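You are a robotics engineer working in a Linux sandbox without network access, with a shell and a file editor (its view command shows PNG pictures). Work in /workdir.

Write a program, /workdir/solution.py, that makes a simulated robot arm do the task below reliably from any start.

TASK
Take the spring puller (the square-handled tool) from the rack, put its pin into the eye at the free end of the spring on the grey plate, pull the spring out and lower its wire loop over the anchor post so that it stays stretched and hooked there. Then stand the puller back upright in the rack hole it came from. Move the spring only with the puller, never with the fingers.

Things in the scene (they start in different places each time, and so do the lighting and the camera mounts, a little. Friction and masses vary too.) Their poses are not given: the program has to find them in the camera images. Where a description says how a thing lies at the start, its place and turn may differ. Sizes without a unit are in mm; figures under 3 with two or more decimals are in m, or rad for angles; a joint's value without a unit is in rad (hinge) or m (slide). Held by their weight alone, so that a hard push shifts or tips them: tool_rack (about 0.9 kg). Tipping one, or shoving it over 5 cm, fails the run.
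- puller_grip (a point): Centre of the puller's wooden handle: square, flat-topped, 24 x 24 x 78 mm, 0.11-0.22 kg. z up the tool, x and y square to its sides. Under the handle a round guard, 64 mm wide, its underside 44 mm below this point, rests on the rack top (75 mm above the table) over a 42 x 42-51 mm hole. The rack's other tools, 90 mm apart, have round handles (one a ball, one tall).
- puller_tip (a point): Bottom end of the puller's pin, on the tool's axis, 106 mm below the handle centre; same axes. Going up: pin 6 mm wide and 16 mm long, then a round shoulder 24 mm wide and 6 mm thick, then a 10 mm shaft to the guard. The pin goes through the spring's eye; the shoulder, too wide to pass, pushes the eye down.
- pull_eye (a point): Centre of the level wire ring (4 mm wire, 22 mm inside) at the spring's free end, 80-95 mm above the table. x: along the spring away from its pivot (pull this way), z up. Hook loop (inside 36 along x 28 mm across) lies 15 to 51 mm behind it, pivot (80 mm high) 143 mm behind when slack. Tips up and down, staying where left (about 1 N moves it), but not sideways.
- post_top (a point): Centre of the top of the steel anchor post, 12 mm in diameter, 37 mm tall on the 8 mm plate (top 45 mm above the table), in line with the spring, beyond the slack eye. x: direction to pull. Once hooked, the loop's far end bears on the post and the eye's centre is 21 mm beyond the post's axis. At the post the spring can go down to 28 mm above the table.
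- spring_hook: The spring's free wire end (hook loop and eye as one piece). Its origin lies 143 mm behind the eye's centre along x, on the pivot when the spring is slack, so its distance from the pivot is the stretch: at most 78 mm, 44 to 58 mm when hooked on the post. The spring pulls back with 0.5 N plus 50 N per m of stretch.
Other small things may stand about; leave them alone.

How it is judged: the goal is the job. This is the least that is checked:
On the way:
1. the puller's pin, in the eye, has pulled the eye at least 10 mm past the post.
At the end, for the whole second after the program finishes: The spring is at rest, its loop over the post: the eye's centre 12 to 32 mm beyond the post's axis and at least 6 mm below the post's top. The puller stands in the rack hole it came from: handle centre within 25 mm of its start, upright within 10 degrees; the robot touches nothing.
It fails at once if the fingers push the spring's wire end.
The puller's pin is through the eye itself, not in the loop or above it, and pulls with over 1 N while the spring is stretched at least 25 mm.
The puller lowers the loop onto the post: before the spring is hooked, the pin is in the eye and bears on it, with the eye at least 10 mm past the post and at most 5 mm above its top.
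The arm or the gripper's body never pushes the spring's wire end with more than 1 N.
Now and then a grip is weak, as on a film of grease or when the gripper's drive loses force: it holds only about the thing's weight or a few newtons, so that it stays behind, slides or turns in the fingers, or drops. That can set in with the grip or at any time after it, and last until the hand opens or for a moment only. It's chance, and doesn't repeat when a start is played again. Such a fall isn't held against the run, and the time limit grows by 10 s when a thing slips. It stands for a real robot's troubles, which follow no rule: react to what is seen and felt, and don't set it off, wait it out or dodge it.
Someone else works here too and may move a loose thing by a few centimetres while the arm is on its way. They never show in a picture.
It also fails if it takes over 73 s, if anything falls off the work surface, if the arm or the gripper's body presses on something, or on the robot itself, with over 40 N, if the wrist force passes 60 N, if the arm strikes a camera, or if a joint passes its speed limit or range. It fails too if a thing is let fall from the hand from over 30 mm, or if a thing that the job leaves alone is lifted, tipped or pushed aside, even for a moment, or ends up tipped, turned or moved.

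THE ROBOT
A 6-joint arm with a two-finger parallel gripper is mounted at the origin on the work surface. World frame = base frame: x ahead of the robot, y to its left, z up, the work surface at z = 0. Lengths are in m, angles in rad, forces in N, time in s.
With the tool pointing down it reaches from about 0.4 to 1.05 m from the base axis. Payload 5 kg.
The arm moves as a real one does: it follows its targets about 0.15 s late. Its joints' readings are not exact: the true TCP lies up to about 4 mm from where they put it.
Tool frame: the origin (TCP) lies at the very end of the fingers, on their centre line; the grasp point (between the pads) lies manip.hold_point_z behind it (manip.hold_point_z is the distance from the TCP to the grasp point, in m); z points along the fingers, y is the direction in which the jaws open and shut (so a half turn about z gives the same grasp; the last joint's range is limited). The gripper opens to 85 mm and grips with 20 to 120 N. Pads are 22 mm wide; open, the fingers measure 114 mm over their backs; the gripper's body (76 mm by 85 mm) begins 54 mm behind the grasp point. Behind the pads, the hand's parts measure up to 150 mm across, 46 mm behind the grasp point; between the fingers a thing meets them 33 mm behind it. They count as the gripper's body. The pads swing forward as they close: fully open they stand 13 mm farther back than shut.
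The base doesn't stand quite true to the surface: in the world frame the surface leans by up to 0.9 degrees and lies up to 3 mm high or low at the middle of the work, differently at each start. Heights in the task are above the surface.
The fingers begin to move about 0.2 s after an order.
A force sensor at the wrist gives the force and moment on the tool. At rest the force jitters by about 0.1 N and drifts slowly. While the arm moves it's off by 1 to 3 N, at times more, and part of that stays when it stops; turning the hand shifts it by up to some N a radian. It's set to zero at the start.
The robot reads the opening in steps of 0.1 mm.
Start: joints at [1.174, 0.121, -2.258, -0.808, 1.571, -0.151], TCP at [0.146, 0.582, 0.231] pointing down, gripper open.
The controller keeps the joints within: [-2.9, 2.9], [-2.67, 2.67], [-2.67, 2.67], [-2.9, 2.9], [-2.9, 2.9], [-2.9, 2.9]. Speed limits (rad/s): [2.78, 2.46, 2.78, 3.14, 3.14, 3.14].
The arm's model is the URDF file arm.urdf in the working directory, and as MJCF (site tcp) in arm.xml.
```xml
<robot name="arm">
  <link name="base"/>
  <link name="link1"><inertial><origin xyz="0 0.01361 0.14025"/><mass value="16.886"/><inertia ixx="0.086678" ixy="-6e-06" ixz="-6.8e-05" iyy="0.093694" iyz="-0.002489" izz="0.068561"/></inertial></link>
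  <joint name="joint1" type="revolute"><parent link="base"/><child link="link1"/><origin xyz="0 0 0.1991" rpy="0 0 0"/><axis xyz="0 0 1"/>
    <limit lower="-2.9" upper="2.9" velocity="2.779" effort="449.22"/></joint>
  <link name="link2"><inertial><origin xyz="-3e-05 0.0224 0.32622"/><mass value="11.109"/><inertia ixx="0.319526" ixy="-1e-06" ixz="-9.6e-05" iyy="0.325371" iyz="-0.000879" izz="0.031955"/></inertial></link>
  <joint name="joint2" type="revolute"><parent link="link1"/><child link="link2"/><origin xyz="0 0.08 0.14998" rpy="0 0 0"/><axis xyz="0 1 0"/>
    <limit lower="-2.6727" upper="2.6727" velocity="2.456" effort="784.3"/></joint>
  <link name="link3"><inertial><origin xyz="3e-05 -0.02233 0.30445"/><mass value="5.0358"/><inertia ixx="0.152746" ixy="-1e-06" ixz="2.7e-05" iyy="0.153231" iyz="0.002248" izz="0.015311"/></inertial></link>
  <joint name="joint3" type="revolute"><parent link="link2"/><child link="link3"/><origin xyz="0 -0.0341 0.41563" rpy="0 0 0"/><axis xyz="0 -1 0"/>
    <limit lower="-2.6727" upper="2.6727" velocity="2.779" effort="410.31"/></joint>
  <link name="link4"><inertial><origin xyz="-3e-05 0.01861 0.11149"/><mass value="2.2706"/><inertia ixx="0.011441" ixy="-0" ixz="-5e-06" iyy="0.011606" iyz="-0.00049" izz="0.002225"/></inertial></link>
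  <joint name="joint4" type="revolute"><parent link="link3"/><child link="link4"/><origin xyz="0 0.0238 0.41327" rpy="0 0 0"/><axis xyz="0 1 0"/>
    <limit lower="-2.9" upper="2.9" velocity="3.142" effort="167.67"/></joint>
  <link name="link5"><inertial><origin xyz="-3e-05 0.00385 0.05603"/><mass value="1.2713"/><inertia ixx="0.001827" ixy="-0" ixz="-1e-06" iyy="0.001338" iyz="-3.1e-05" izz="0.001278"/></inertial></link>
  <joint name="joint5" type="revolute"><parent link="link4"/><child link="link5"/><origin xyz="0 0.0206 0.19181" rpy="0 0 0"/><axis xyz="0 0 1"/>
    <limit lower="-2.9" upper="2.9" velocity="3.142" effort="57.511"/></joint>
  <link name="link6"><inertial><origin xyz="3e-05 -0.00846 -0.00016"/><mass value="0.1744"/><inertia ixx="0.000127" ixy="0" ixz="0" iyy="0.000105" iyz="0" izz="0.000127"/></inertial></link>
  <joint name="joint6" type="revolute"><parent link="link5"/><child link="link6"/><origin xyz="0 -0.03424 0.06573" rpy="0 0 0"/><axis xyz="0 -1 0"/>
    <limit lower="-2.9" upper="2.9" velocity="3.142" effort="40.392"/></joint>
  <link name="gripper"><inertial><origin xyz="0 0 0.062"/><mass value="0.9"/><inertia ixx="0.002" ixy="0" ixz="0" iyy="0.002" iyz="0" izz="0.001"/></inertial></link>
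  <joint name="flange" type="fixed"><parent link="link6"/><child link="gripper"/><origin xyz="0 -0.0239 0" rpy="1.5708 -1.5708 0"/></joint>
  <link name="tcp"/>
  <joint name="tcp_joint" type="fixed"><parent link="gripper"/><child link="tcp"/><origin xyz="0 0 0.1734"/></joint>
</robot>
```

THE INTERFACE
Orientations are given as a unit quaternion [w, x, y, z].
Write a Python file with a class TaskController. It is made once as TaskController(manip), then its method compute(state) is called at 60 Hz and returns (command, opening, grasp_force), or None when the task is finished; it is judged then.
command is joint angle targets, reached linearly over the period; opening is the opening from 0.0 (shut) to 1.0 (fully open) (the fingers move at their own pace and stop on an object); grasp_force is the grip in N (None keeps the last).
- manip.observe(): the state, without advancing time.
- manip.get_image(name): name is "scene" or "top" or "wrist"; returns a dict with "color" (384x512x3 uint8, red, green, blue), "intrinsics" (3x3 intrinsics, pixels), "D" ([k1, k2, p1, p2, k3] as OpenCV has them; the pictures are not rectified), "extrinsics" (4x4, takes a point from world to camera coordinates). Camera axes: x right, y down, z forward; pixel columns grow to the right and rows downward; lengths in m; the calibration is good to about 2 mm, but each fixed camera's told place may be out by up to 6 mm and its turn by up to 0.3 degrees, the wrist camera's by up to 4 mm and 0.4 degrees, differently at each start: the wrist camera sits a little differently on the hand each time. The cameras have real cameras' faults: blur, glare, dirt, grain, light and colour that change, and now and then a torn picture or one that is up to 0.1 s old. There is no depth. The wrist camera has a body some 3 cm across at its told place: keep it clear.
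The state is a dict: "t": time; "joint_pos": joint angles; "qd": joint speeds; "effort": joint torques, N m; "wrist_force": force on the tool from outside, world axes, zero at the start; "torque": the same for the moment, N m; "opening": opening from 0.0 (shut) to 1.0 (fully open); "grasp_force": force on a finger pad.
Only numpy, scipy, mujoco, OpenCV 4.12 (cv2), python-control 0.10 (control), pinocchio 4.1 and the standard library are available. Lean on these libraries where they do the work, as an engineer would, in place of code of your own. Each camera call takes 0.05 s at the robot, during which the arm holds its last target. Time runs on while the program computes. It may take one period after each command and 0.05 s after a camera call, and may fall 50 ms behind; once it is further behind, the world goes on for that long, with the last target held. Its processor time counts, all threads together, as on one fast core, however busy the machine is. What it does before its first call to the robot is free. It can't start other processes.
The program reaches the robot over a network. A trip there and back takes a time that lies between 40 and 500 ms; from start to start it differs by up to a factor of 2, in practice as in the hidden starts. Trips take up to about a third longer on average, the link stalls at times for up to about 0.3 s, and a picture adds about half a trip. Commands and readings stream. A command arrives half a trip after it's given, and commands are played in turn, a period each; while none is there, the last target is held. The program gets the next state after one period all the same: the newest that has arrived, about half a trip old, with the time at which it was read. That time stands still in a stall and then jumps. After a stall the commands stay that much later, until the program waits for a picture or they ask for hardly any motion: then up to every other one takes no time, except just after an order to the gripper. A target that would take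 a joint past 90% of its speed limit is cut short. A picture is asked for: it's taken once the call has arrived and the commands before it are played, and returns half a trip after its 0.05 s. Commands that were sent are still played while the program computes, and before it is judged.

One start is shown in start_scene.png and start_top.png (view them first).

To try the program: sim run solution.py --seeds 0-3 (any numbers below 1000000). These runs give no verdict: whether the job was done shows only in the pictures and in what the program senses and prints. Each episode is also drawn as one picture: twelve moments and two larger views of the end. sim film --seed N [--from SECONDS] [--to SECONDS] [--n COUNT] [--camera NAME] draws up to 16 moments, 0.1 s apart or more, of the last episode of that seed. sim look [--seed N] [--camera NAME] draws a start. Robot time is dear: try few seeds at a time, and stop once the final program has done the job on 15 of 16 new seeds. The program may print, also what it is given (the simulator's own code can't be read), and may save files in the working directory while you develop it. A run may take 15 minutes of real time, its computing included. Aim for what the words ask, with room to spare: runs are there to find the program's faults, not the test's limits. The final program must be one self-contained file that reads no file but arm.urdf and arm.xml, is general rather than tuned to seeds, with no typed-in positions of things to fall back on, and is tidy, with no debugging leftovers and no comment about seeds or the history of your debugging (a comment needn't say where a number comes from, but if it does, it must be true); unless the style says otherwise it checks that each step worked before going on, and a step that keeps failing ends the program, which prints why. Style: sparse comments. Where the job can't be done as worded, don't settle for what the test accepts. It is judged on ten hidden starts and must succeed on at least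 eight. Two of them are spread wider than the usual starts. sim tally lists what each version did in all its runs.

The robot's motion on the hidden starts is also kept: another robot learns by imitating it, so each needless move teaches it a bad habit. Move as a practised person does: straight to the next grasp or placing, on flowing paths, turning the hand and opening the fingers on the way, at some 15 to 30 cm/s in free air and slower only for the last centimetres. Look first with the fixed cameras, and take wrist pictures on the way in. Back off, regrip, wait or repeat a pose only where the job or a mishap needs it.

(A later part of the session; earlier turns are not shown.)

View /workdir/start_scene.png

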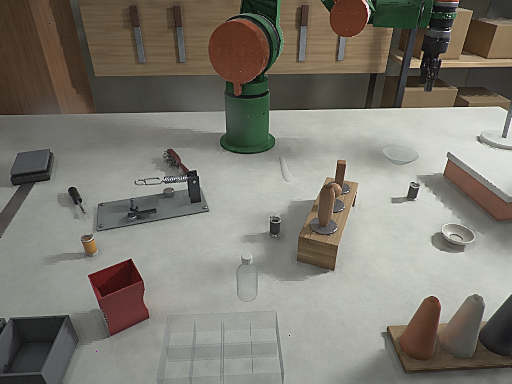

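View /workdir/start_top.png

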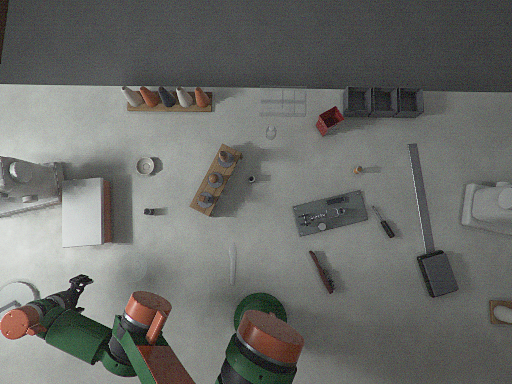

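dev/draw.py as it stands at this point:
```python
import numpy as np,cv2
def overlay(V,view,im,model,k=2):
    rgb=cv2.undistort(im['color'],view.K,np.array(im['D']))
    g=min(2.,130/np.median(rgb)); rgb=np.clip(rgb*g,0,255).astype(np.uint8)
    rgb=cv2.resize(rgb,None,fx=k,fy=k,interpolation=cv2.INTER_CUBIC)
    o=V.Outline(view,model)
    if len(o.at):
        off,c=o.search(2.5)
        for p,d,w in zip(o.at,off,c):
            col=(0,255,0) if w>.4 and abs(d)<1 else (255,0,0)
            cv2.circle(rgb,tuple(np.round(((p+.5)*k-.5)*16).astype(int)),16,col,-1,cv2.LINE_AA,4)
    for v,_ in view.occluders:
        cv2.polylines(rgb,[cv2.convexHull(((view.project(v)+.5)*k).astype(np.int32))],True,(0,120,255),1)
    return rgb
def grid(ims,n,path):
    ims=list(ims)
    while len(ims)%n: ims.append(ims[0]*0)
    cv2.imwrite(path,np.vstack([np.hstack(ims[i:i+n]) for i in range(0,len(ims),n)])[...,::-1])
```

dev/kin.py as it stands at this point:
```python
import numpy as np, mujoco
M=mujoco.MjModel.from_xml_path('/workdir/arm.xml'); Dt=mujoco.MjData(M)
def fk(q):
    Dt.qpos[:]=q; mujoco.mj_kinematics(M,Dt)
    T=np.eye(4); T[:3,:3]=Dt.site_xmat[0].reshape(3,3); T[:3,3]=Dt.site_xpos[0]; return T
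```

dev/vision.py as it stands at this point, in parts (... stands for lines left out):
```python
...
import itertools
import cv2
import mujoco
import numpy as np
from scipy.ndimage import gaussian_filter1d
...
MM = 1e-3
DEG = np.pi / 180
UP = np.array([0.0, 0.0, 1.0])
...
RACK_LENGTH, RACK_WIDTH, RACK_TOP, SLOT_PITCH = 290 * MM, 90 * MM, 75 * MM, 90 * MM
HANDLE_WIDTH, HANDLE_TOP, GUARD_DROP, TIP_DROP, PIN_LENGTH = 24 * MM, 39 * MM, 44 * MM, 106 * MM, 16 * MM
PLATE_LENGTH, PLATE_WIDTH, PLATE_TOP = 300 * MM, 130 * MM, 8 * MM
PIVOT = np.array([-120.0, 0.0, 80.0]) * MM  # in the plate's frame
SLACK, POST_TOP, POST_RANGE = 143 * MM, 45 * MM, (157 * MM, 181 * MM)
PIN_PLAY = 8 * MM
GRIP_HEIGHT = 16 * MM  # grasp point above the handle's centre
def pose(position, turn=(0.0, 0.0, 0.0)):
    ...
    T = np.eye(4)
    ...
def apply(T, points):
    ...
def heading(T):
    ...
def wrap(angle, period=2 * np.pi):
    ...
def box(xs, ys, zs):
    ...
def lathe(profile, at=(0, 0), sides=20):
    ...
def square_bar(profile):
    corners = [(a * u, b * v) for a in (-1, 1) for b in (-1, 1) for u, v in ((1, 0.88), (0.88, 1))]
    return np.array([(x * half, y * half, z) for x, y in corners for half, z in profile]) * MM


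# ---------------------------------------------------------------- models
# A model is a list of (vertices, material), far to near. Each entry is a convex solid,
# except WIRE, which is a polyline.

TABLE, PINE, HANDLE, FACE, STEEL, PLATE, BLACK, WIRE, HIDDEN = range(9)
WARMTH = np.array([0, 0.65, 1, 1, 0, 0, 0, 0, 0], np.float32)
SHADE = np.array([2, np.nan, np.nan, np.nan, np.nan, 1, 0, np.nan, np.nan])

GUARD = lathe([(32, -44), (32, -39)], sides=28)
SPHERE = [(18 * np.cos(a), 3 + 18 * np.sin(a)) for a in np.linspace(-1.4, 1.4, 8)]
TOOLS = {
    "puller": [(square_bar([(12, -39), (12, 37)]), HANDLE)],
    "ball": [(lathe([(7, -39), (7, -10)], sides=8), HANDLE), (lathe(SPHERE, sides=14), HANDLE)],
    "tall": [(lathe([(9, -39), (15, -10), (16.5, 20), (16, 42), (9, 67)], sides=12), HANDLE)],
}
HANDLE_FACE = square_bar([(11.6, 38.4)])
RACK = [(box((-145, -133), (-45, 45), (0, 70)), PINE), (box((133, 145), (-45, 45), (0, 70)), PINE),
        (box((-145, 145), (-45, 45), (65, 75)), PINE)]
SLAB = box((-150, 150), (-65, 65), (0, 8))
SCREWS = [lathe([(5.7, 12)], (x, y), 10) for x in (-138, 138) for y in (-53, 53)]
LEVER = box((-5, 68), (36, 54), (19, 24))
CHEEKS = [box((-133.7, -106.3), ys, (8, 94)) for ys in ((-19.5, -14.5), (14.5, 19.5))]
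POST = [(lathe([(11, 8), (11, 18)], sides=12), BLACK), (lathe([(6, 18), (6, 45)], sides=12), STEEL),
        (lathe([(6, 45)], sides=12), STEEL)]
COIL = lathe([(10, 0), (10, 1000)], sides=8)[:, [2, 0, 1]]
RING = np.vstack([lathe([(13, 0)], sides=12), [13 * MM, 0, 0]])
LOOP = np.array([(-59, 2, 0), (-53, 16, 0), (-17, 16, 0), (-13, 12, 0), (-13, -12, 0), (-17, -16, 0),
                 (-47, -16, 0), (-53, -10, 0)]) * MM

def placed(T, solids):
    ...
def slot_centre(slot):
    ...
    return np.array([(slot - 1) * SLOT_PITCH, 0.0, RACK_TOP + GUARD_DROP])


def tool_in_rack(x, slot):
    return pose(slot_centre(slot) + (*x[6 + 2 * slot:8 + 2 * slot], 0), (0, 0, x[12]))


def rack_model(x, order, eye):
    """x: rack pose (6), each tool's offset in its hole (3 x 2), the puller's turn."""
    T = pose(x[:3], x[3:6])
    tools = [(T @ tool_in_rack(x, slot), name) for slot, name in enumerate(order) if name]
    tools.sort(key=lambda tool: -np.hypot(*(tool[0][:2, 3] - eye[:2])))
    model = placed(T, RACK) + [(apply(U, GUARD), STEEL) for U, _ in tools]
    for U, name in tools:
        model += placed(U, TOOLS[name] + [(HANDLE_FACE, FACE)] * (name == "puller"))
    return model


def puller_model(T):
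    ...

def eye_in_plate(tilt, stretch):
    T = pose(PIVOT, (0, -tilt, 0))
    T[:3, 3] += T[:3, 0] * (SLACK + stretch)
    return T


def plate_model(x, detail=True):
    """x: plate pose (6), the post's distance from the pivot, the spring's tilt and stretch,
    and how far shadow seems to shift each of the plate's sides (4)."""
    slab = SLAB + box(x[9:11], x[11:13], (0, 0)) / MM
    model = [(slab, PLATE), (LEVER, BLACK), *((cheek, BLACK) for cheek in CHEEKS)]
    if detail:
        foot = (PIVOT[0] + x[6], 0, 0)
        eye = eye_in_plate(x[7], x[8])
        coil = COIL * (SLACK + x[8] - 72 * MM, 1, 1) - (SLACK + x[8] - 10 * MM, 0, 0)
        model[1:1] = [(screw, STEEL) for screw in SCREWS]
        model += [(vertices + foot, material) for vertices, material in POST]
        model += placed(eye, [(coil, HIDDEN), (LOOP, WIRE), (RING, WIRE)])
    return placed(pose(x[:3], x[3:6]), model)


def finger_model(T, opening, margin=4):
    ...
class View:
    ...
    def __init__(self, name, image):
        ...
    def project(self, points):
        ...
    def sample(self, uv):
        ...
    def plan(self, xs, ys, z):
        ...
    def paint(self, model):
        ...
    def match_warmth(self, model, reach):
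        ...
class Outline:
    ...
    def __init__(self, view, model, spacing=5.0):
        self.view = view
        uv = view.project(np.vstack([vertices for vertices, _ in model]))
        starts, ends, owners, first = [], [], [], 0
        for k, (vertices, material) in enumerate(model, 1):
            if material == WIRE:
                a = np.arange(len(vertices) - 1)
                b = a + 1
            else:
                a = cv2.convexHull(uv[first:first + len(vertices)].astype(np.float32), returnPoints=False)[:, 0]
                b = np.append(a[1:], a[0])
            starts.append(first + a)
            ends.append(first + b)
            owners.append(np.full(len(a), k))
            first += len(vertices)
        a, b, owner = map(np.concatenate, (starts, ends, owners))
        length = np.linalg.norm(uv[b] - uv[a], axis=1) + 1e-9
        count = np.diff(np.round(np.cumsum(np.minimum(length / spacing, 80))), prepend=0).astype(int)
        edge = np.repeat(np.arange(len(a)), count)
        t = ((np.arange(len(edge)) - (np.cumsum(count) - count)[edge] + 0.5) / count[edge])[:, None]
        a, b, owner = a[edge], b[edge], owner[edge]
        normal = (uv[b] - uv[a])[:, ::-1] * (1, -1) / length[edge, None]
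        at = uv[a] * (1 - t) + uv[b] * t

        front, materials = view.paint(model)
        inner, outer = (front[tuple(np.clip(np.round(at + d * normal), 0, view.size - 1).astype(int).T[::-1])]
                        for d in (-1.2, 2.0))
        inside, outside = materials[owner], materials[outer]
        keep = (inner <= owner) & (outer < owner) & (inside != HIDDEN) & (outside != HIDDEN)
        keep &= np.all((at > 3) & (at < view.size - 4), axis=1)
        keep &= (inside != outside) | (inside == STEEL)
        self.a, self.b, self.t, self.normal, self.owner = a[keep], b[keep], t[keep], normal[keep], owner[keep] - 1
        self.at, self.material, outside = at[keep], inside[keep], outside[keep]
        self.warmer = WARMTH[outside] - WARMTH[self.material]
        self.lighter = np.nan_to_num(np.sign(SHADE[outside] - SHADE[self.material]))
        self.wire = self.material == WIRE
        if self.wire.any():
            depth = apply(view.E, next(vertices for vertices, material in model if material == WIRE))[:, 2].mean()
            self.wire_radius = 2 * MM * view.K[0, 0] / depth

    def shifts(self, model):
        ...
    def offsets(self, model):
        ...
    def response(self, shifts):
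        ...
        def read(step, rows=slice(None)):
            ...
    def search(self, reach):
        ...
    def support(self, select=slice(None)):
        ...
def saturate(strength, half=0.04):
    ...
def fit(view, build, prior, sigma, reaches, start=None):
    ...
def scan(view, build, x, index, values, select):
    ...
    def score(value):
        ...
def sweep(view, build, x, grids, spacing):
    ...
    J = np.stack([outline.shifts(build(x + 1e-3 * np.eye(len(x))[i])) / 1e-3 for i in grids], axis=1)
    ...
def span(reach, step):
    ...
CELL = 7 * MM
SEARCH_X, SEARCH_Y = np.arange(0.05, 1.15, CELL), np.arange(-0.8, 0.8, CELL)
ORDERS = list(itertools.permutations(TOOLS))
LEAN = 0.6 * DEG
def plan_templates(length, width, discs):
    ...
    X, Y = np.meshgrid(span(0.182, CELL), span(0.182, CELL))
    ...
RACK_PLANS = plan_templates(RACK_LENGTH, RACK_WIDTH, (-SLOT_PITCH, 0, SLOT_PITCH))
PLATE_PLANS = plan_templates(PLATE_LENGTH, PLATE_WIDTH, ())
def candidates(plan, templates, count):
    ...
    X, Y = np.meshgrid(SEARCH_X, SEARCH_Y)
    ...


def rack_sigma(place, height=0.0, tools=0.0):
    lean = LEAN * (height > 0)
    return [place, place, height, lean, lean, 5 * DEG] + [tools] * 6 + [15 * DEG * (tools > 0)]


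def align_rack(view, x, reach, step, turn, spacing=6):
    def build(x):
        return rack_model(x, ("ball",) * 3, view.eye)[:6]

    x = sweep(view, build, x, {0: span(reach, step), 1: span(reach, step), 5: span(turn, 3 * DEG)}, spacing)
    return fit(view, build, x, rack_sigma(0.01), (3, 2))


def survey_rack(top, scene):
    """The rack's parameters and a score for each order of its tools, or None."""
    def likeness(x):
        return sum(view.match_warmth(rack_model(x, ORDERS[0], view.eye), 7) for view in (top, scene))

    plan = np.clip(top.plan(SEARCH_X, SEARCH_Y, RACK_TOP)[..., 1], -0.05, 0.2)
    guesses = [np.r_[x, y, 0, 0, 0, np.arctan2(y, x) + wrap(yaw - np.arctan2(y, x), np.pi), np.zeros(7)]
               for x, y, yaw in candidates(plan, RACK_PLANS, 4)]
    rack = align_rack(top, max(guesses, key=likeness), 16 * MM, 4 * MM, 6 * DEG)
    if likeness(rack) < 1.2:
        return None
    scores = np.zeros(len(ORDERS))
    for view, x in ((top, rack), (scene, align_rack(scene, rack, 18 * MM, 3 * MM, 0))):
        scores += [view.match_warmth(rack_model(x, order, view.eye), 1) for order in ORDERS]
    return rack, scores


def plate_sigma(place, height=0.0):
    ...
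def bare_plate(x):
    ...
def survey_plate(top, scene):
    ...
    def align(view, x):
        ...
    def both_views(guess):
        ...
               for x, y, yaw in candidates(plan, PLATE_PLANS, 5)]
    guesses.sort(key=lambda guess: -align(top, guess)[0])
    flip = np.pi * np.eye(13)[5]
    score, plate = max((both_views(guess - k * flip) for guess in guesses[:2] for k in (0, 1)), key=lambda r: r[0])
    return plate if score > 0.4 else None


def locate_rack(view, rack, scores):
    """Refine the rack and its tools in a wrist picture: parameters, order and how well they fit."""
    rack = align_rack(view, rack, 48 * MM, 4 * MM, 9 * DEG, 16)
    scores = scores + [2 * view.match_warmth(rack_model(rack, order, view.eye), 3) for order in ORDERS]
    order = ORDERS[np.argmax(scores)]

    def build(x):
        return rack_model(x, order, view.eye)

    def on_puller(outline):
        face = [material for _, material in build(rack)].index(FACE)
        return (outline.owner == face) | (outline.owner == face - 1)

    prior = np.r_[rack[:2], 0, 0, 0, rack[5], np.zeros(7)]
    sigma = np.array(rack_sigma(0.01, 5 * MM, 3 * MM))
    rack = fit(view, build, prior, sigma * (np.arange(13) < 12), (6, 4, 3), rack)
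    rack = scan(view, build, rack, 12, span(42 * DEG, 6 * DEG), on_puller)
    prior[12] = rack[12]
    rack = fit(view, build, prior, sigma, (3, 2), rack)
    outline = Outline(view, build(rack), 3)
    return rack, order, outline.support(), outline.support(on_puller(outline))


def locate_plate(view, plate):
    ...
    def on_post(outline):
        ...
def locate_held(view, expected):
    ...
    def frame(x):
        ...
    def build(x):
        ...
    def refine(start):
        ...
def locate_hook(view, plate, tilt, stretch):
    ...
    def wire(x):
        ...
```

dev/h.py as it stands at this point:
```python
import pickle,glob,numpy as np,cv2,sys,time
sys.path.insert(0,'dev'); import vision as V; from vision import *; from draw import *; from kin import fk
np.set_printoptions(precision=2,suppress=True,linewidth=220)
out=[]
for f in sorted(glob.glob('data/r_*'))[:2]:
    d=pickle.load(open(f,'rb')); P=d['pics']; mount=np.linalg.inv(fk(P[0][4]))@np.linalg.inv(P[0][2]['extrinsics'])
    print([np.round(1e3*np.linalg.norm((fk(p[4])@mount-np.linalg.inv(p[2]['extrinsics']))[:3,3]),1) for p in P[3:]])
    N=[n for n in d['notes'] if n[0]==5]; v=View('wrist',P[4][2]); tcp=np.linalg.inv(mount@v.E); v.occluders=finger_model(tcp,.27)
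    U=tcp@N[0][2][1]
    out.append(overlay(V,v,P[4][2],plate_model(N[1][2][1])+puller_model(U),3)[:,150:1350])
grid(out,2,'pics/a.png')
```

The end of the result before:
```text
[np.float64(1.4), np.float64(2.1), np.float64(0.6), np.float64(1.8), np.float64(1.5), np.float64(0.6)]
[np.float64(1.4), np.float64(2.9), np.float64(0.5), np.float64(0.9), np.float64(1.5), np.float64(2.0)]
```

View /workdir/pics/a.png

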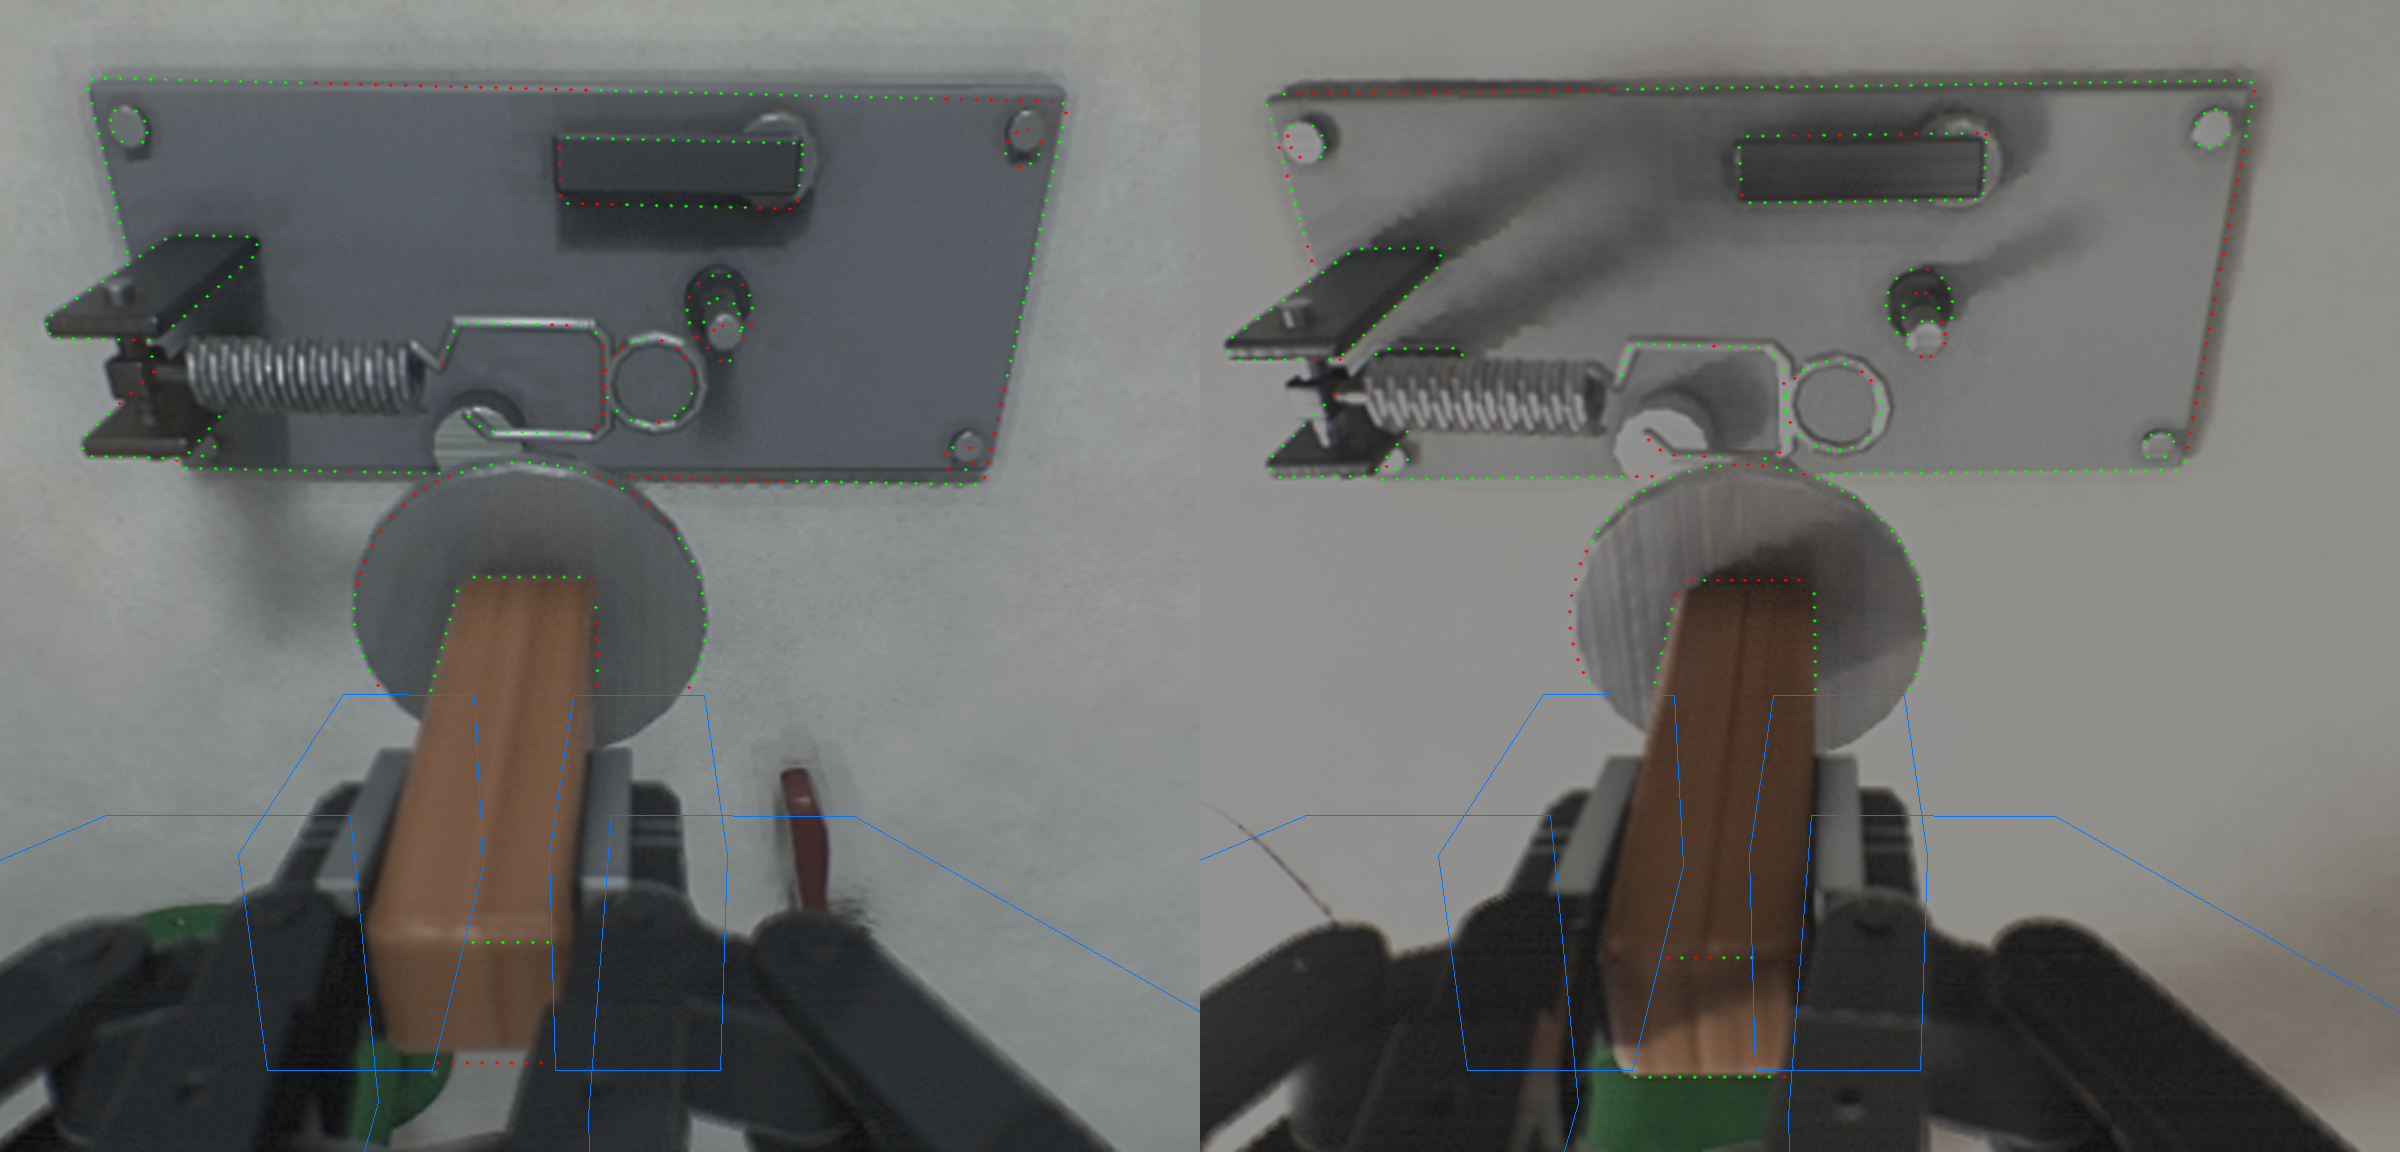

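```bash
cd /workdir; python - <<'E'
s=open('dev/vision.py').read()
s=s.replace('''TABLE, PINE, HANDLE, FACE, STEEL, PLATE, BLACK, WIRE, HIDDEN = range(9)
WARMTH = np.array([0, 0.65, 1, 1, 0, 0, 0, 0, 0], np.float32)
SHADE = np.array([2, np.nan, np.nan, np.nan, np.nan, 1, 0, np.nan, np.nan])''','''TABLE, PINE, HANDLE, FACE, STEEL, SHINY, PLATE, BLACK, WIRE, HIDDEN = range(10)
WARMTH = np.array([0, 0.65, 1, 1, 0, 0, 0, 0, 0, 0], np.float32)
SHADE = np.array([2, np.nan, np.nan, np.nan, np.nan, 2, 1, 0, np.nan, np.nan])''')
s=s.replace("        keep &= (inside != outside) | (inside == STEEL)","        keep &= (inside != outside) | (inside == STEEL)")
s=s.replace("(lathe([(6, 45)], sides=12), STEEL)]","(lathe([(5.7, 45)], sides=12), SHINY)]").replace("(screw, STEEL)","(screw, SHINY)")
s=s.replace("        self.lighter = np.nan_to_num(np.sign(SHADE[outside] - SHADE[self.material]))","        self.lighter = np.where(self.material == SHINY, -1, np.nan_to_num(np.sign(SHADE[outside] - SHADE[self.material])))")
s=s.replace("SHADE = np.array([2, np.nan, np.nan, np.nan, np.nan, 2, 1,","SHADE = np.array([2, np.nan, np.nan, np.nan, np.nan, np.nan, 1,")
s=s.replace("square_bar([(12, -39), (12, 37)])","square_bar([(12, -38), (12, 36)])").replace("square_bar([(11.6, 38.4)])","square_bar([(11.1, 38.1)])")
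s=s.replace('''    model = placed(T, RACK) + [(apply(U, GUARD), STEEL) for U, _ in tools]
''','''    holes = [(hole_seen(slot, apply(np.linalg.inv(T), eye)), STEEL) for slot, name in enumerate(order) if not name]
    model = placed(T, RACK + holes) + [(apply(U, GUARD), STEEL) for U, _ in tools]
''')
s=s.replace('''def rack_model(''','''def hole_seen(slot, eye):
    """The part of an empty hole through which the table shows."""
    low, high = np.array(HOLES[slot]).T
    shift = (eye[:2] / MM - (low + high) / 2) * 10 * MM / (eye[2] - RACK_TOP)
    return box(*zip(np.maximum(low, low + shift), np.minimum(high, high + shift)), (75,))


def rack_model(''')
s=s.replace("SLAB = box(","HOLES = [(xs, (-21, 21)) for xs in ((-120, -69), (-21, 21), (69, 120))]\nSLAB = box(")
a=s.index('def align_rack'); b=s.index('def survey_rack')
s=s[:a]+'''def align_rack(view, x, reach, step, turn, spacing=6, order=ORDERS[0]):
    def build(x):
        return [solid for solid in rack_model(x, order, view.eye) if solid[1] in (PINE, STEEL)]

    x = sweep(view, build, x, {0: span(reach, step), 1: span(reach, step), 5: span(turn, 3 * DEG)}, spacing)
    return fit(view, build, x, rack_sigma(0.01), (4, 2.5))


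'''+s[b:]
s=s[:s.index('def locate_rack')]+'''def locate_rack(view, rack, order):
    """Refine the rack and its tools in a wrist picture: parameters, and how well rack and puller fit."""
    def build(x):
        return rack_model(x, order, view.eye)

    def puller(x):
        return puller_model(pose(x[:3], x[3:6]) @ tool_in_rack(x, slot))

    def on_handle(outline):
        face = [material for _, material in build(rack)].index(FACE)
        return (outline.owner == face) | (outline.owner == face - 1)

    rack = align_rack(view, rack, 52 * MM, 4 * MM, 9 * DEG, 12, order)
    prior = np.r_[rack[:2], 0, 0, 0, rack[5:]]
    sigma = np.array(rack_sigma(0.01, 5 * MM, 3 * MM))
    rack = fit(view, build, prior, sigma * (np.arange(13) < 12), (6, 4, 3), rack)
    if "puller" not in order:
        return rack, Outline(view, build(rack), 3).support(), 0.0
    slot = order.index("puller")
    offsets = [6 + 2 * slot, 7 + 2 * slot]
    rack = sweep(view, puller, rack, dict.fromkeys(offsets, span(16 * MM, 2 * MM)), 6)
    rack = scan(view, build, rack, 12, span(42 * DEG, 6 * DEG), on_handle)
    prior[offsets + [12]] = rack[offsets + [12]]
    rack = fit(view, build, prior, sigma, (3, 2), rack)
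    outline = Outline(view, build(rack), 3)
    return rack, outline.support(), outline.support(on_handle(outline))


def locate_plate(view, plate):
    """Refine the plate and its post in a wrist picture: parameters and how well they fit."""
    def fixed_parts(x):
        return plate_model(x)[:-3]

    def on_post(outline):
        return outline.owner >= 8

    prior = np.r_[plate[:2], 0, 0, 0, plate[5:9], np.zeros(4)]
    sigma = plate_sigma(0.02, 5 * MM)
    x = sweep(view, bare_plate, prior, {0: span(21 * MM, 3 * MM), 1: span(21 * MM, 3 * MM), 5: span(3 * DEG, 1.5 * DEG)}, 12)
    x = fit(view, bare_plate, prior, sigma, (5, 3), x)
    x = sweep(view, bare_plate, x, {5: span(1.2 * DEG, 0.2 * DEG), 11: span(4 * MM, MM), 12: span(4 * MM, MM)}, 10)
    x = sweep(view, lambda x: plate_model(x)[1:8], x, {0: span(6 * MM, MM), 1: span(6 * MM, MM), 2: span(6 * MM, 2 * MM)}, 6)
    x[9:] = 0
    x = scan(view, fixed_parts, x, 6, np.arange(*POST_RANGE, 2 * MM), on_post)
    prior[6], sigma[6] = x[6], 2 * MM
    x = fit(view, fixed_parts, prior, sigma, (3, 2, 2), x)
    return x, Outline(view, fixed_parts(x), 3).support()


def locate_hook(view, plate, eyes):
    """Find the spring's eye near one of the given (distance from the pivot, height) places.
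    Returns the plate's parameters and how well the wire fits."""
    def wire(x):
        return plate_model(x)[-3:]

    def near(eye):
        x = np.r_[plate[:7], *spring_shape(*eye), plate[9:]]
        x = sweep(view, wire, x, {7: span(4 * DEG, 0.5 * DEG), 8: span(8 * MM, MM)}, 4)
        return Outline(view, wire(x), 3).support(), x

    x = max(map(near, eyes), key=lambda found: found[0])[1]
    sigma = np.r_[[MM] * 3, 0.3 * DEG, 0.3 * DEG, 0.2 * DEG, MM, DEG, 2 * MM, [MM] * 4]
    x = fit(view, plate_model, x, sigma, (2.5, 2))
    return x, Outline(view, wire(x), 3).support()


def locate_held(view, expected):
    """Pose of the puller in the hand, found near the expected one, and how well it fits."""
    def frame(x):
        return expected @ pose(x[:3] + GRIP_HEIGHT * UP, x[3:6]) @ pose(-GRIP_HEIGHT * UP)

    def build(x):
        return puller_model(frame(x))

    def refine(start, prior, loose):
        sigma = [1.5 * MM * loose, 3 * MM, 3 * MM * loose, 0.3 * DEG * loose, 0.4 * DEG * loose, 0.5 * DEG * loose]
        x = fit(view, build, prior, sigma, (4, 3, 2), start)
        return frame(x), Outline(view, build(x), 3).support()

    still = np.zeros(6)
    found = refine(sweep(view, build, still, {1: span(6 * MM, MM), 2: span(6 * MM, MM)}, 5), still, 1)
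    if found[1] > 0.55:
        return found
    grids = {0: span(6 * MM, 3 * MM), 1: span(4 * MM, 2 * MM), 2: span(6 * MM, 2 * MM), 4: span(4 * DEG, 2 * DEG)}
    starts = [sweep(view, build, (0, 0, slide, 0, turn, 0), grids, 12)
              for slide in np.arange(-30, 10, 12) * MM for turn in span(20 * DEG, 10 * DEG)]
    starts.sort(key=lambda x: -Outline(view, build(x)).support())
    moved = max((refine(x, x, 4) for x in starts[:3]), key=lambda result: result[1])
    return moved if moved[1] > found[1] + 0.08 else found
'''
s=s.replace('''def plate_model(''','''def spring_shape(distance, height):
    """Tilt and stretch of the spring with its eye at this level distance from the pivot and this height."""
    return np.arctan2(height - PIVOT[2], distance), np.hypot(height - PIVOT[2], distance) - SLACK


def eye_place(x):
    return (SLACK + x[8]) * np.cos(x[7]), PIVOT[2] + (SLACK + x[8]) * np.sin(x[7])


def plate_model(''')
open('dev/vision.py','w').write(s)
E
cat > dev/i.py <<'E'
import pickle,glob,numpy as np,cv2,sys,time
sys.path.insert(0,'dev'); import vision as V; from vision import *; from draw import *; from kin import fk
np.set_printoptions(precision=2,suppress=True,linewidth=220)
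out=[]
for f in sorted(glob.glob('data/r_*'))[:2]:
    d=pickle.load(open(f,'rb')); P=d['pics']; mount=np.linalg.inv(fk(P[0][4]))@np.linalg.inv(P[0][2]['extrinsics'])
    top,sc=View('top',P[1][2]),View('scene',P[2][2]); p=survey_plate(top,sc); r,s=survey_rack(top,sc); order=ORDERS[s.argmax()]
    H=d['notes'][1][2][1]
    for k,eyes in ((4,[(.143,.087)]),(5,[(.2,.062)]),(6,[(.19,.03)])):
        t=time.time(); v=View('wrist',P[k][2]); tcp=np.linalg.inv(mount@v.E); v.occluders=finger_model(tcp,.27)
        U,sh=locate_held(v,tcp@H); v.occluders+=[(a,HIDDEN) for a,_ in puller_model(U)]; t1=time.time()
        x,a=locate_plate(v,p); x,b=locate_hook(v,x,eyes); v.occluders=v.occluders[:4]
        print(apply(np.linalg.inv(tcp)@U,-TIP_DROP*UP)*1e3,x[:3]*1e3,x[3:6]/DEG,np.array([x[6],*eye_place(x)])*1e3,np.array([sh,a,b,t1-t,time.time()-t1]))
        if k==4: out.append(overlay(V,v,P[k][2],plate_model(x)+puller_model(U),3)[:,150:1350])
    for k in (3,7,8):
        v=View('wrist',P[k][2]); tcp=np.linalg.inv(mount@v.E); v.occluders=finger_model(tcp,.27 if k==7 else .7)
        if k==7: v.occluders+=[(a,HIDDEN) for a,_ in puller_model(tcp@H)]
        for o in ([order] if k!=3 else ORDERS):
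            if k==7: o=tuple(None if n=='puller' else n for n in o)
            t=time.time(); x,a,b=locate_rack(v,r+np.r_[.03,-.02,0,0,0,.1,np.zeros(7)],o); print(k,o==order,o,x[:3]*1e3,x[3:6]/DEG,x[6:12]*1e3,np.array([x[12]/DEG,a,b,time.time()-t]))
grid(out,2,'pics/a.png')
E
python dev/i.py
```

View /workdir/pics/a.png

```text
[31.37 -2.1  99.14] [448.89 -51.15   0.36] [ -0.21  -0.18 -73.46] [167.37 144.28  79.86] [0.64 0.63 0.66 0.01 0.09]
[ 30.26  -2.54 101.31] [452.51 -50.78   3.03] [  0.07  -0.02 -72.35] [166.31 197.3   57.64] [0.6  0.68 0.82 0.01 0.07]
[ 31.39  -2.24 100.3 ] [449.25 -51.05   0.58] [ -0.27  -0.33 -73.42] [164.99 186.92  18.87] [0.63 0.62 0.68 0.01 0.09]
3 False ('puller', 'ball', 'tall') [411.2  314.96   0.86] [-0.05  0.05 22.61] [-0.93 -2.63 -0.13  1.16  1.37  2.27] [-35.86   0.67   0.22   0.12]
3 False ('puller', 'tall', 'ball') [411.19 314.91   0.9 ] [-0.08  0.26 22.61] [-1.07 -2.62 -0.37  1.1   1.61  2.83] [-36.63   0.66   0.22   0.11]
3 True ('ball', 'puller', 'tall') [411.04 315.03   0.8 ] [ 0.09  0.02 22.64] [-0.24 -2.59 -0.1   1.23  1.55  2.36] [-17.04   0.8    0.7    0.1 ]
3 False ('ball', 'tall', 'puller') [410.82 314.88   0.47] [ 0.06  0.17 22.6 ] [ 0.4  -2.59  0.01  1.15  1.91  2.87] [30.44  0.7   0.32  0.1 ]
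3 False ('tall', 'puller', 'ball') [410.94 314.96   0.67] [ 0.08  0.36 22.62] [-1.11 -2.32 -0.32  1.11  1.75  2.89] [-15.67   0.76   0.69   0.11]
3 False ('tall', 'ball', 'puller') [410.65 314.77   0.51] [ 0.02  0.15 22.59] [-0.66 -2.21  0.29  1.14  2.13  2.95] [25.67  0.67  0.33  0.11]
7 False ('ball', None, 'tall') [413.54 316.03   1.44] [ 0.03 -0.   22.57] [-1.46 -1.88  0.    0.    0.2   1.94] [0.   0.74 0.   0.06]
8 True ('ball', 'puller', 'tall') [412.67 315.76   1.14] [ 0.09  0.1  22.52] [-0.59 -1.72 -2.18  3.94  1.05  1.86] [-17.15   0.69   0.63   0.11]
[30.49  0.92 96.86] [ 435.56 -220.07    1.32] [   0.17    0.23 -109.77] [170.56 142.37  94.91] [0.68 0.64 0.74 0.01 0.09]
[30.74  0.85 97.78] [ 433.87 -222.05   -2.39] [  -0.17    0.25 -109.64] [166.67 198.84  65.18] [0.67 0.52 0.83 0.01 0.07]
[30.59  0.97 96.76] [ 435.83 -220.17    2.04] [   0.17    0.14 -109.74] [170.69 190.81  30.3 ] [0.7  0.53 0.66 0.01 0.09]
3 False ('puller', 'ball', 'tall') [467.37 336.95   3.5 ] [0.16 0.18 1.66] [-1.62  2.13  1.04 -2.29  0.    0.  ] [-7.45  0.8   0.63  0.08]
3 True ('puller', 'tall', 'ball') [467.46 337.04   3.63] [ 0.24 -0.03  1.63] [-1.44  2.24  0.63 -2.37  0.    0.  ] [-7.35  0.79  0.58  0.08]
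3 False ('ball', 'puller', 'tall') [467.32 336.81   3.53] [0.02 0.05 1.65] [-1.24  2.52  0.88 -2.51  0.    0.  ] [-0.21  0.67  0.24  0.08]
3 False ('ball', 'tall', 'puller') [467.4  336.77   3.65] [ 0.01 -0.02  1.63] [-1.29  2.5   0.68 -2.23  0.    0.  ] [-44.82   0.73   0.     0.08]
3 False ('tall', 'puller', 'ball') [467.26 336.84   3.38] [0.04 0.1  1.65] [-1.17  2.53  0.95 -2.63  0.    0.  ] [1.08 0.66 0.19 0.07]
3 False ('tall', 'ball', 'puller') [467.29 336.75   3.45] [-0.02  0.2   1.65] [-1.38  2.53  0.91 -2.14  0.    0.  ] [-43.25   0.73   0.     0.07]
7 False (None, 'tall', 'ball') [510.75 338.33   2.  ] [0.01 0.05 1.3 ] [0. 0. 0. 0. 0. 0.] [0.   0.34 0.   0.04]
8 True ('puller', 'tall', 'ball') [467.58 337.29   4.27] [0.43 0.07 1.62] [-3.4   1.77  0.63 -2.54  0.    0.  ] [-10.83   0.63   0.58   0.08]
```

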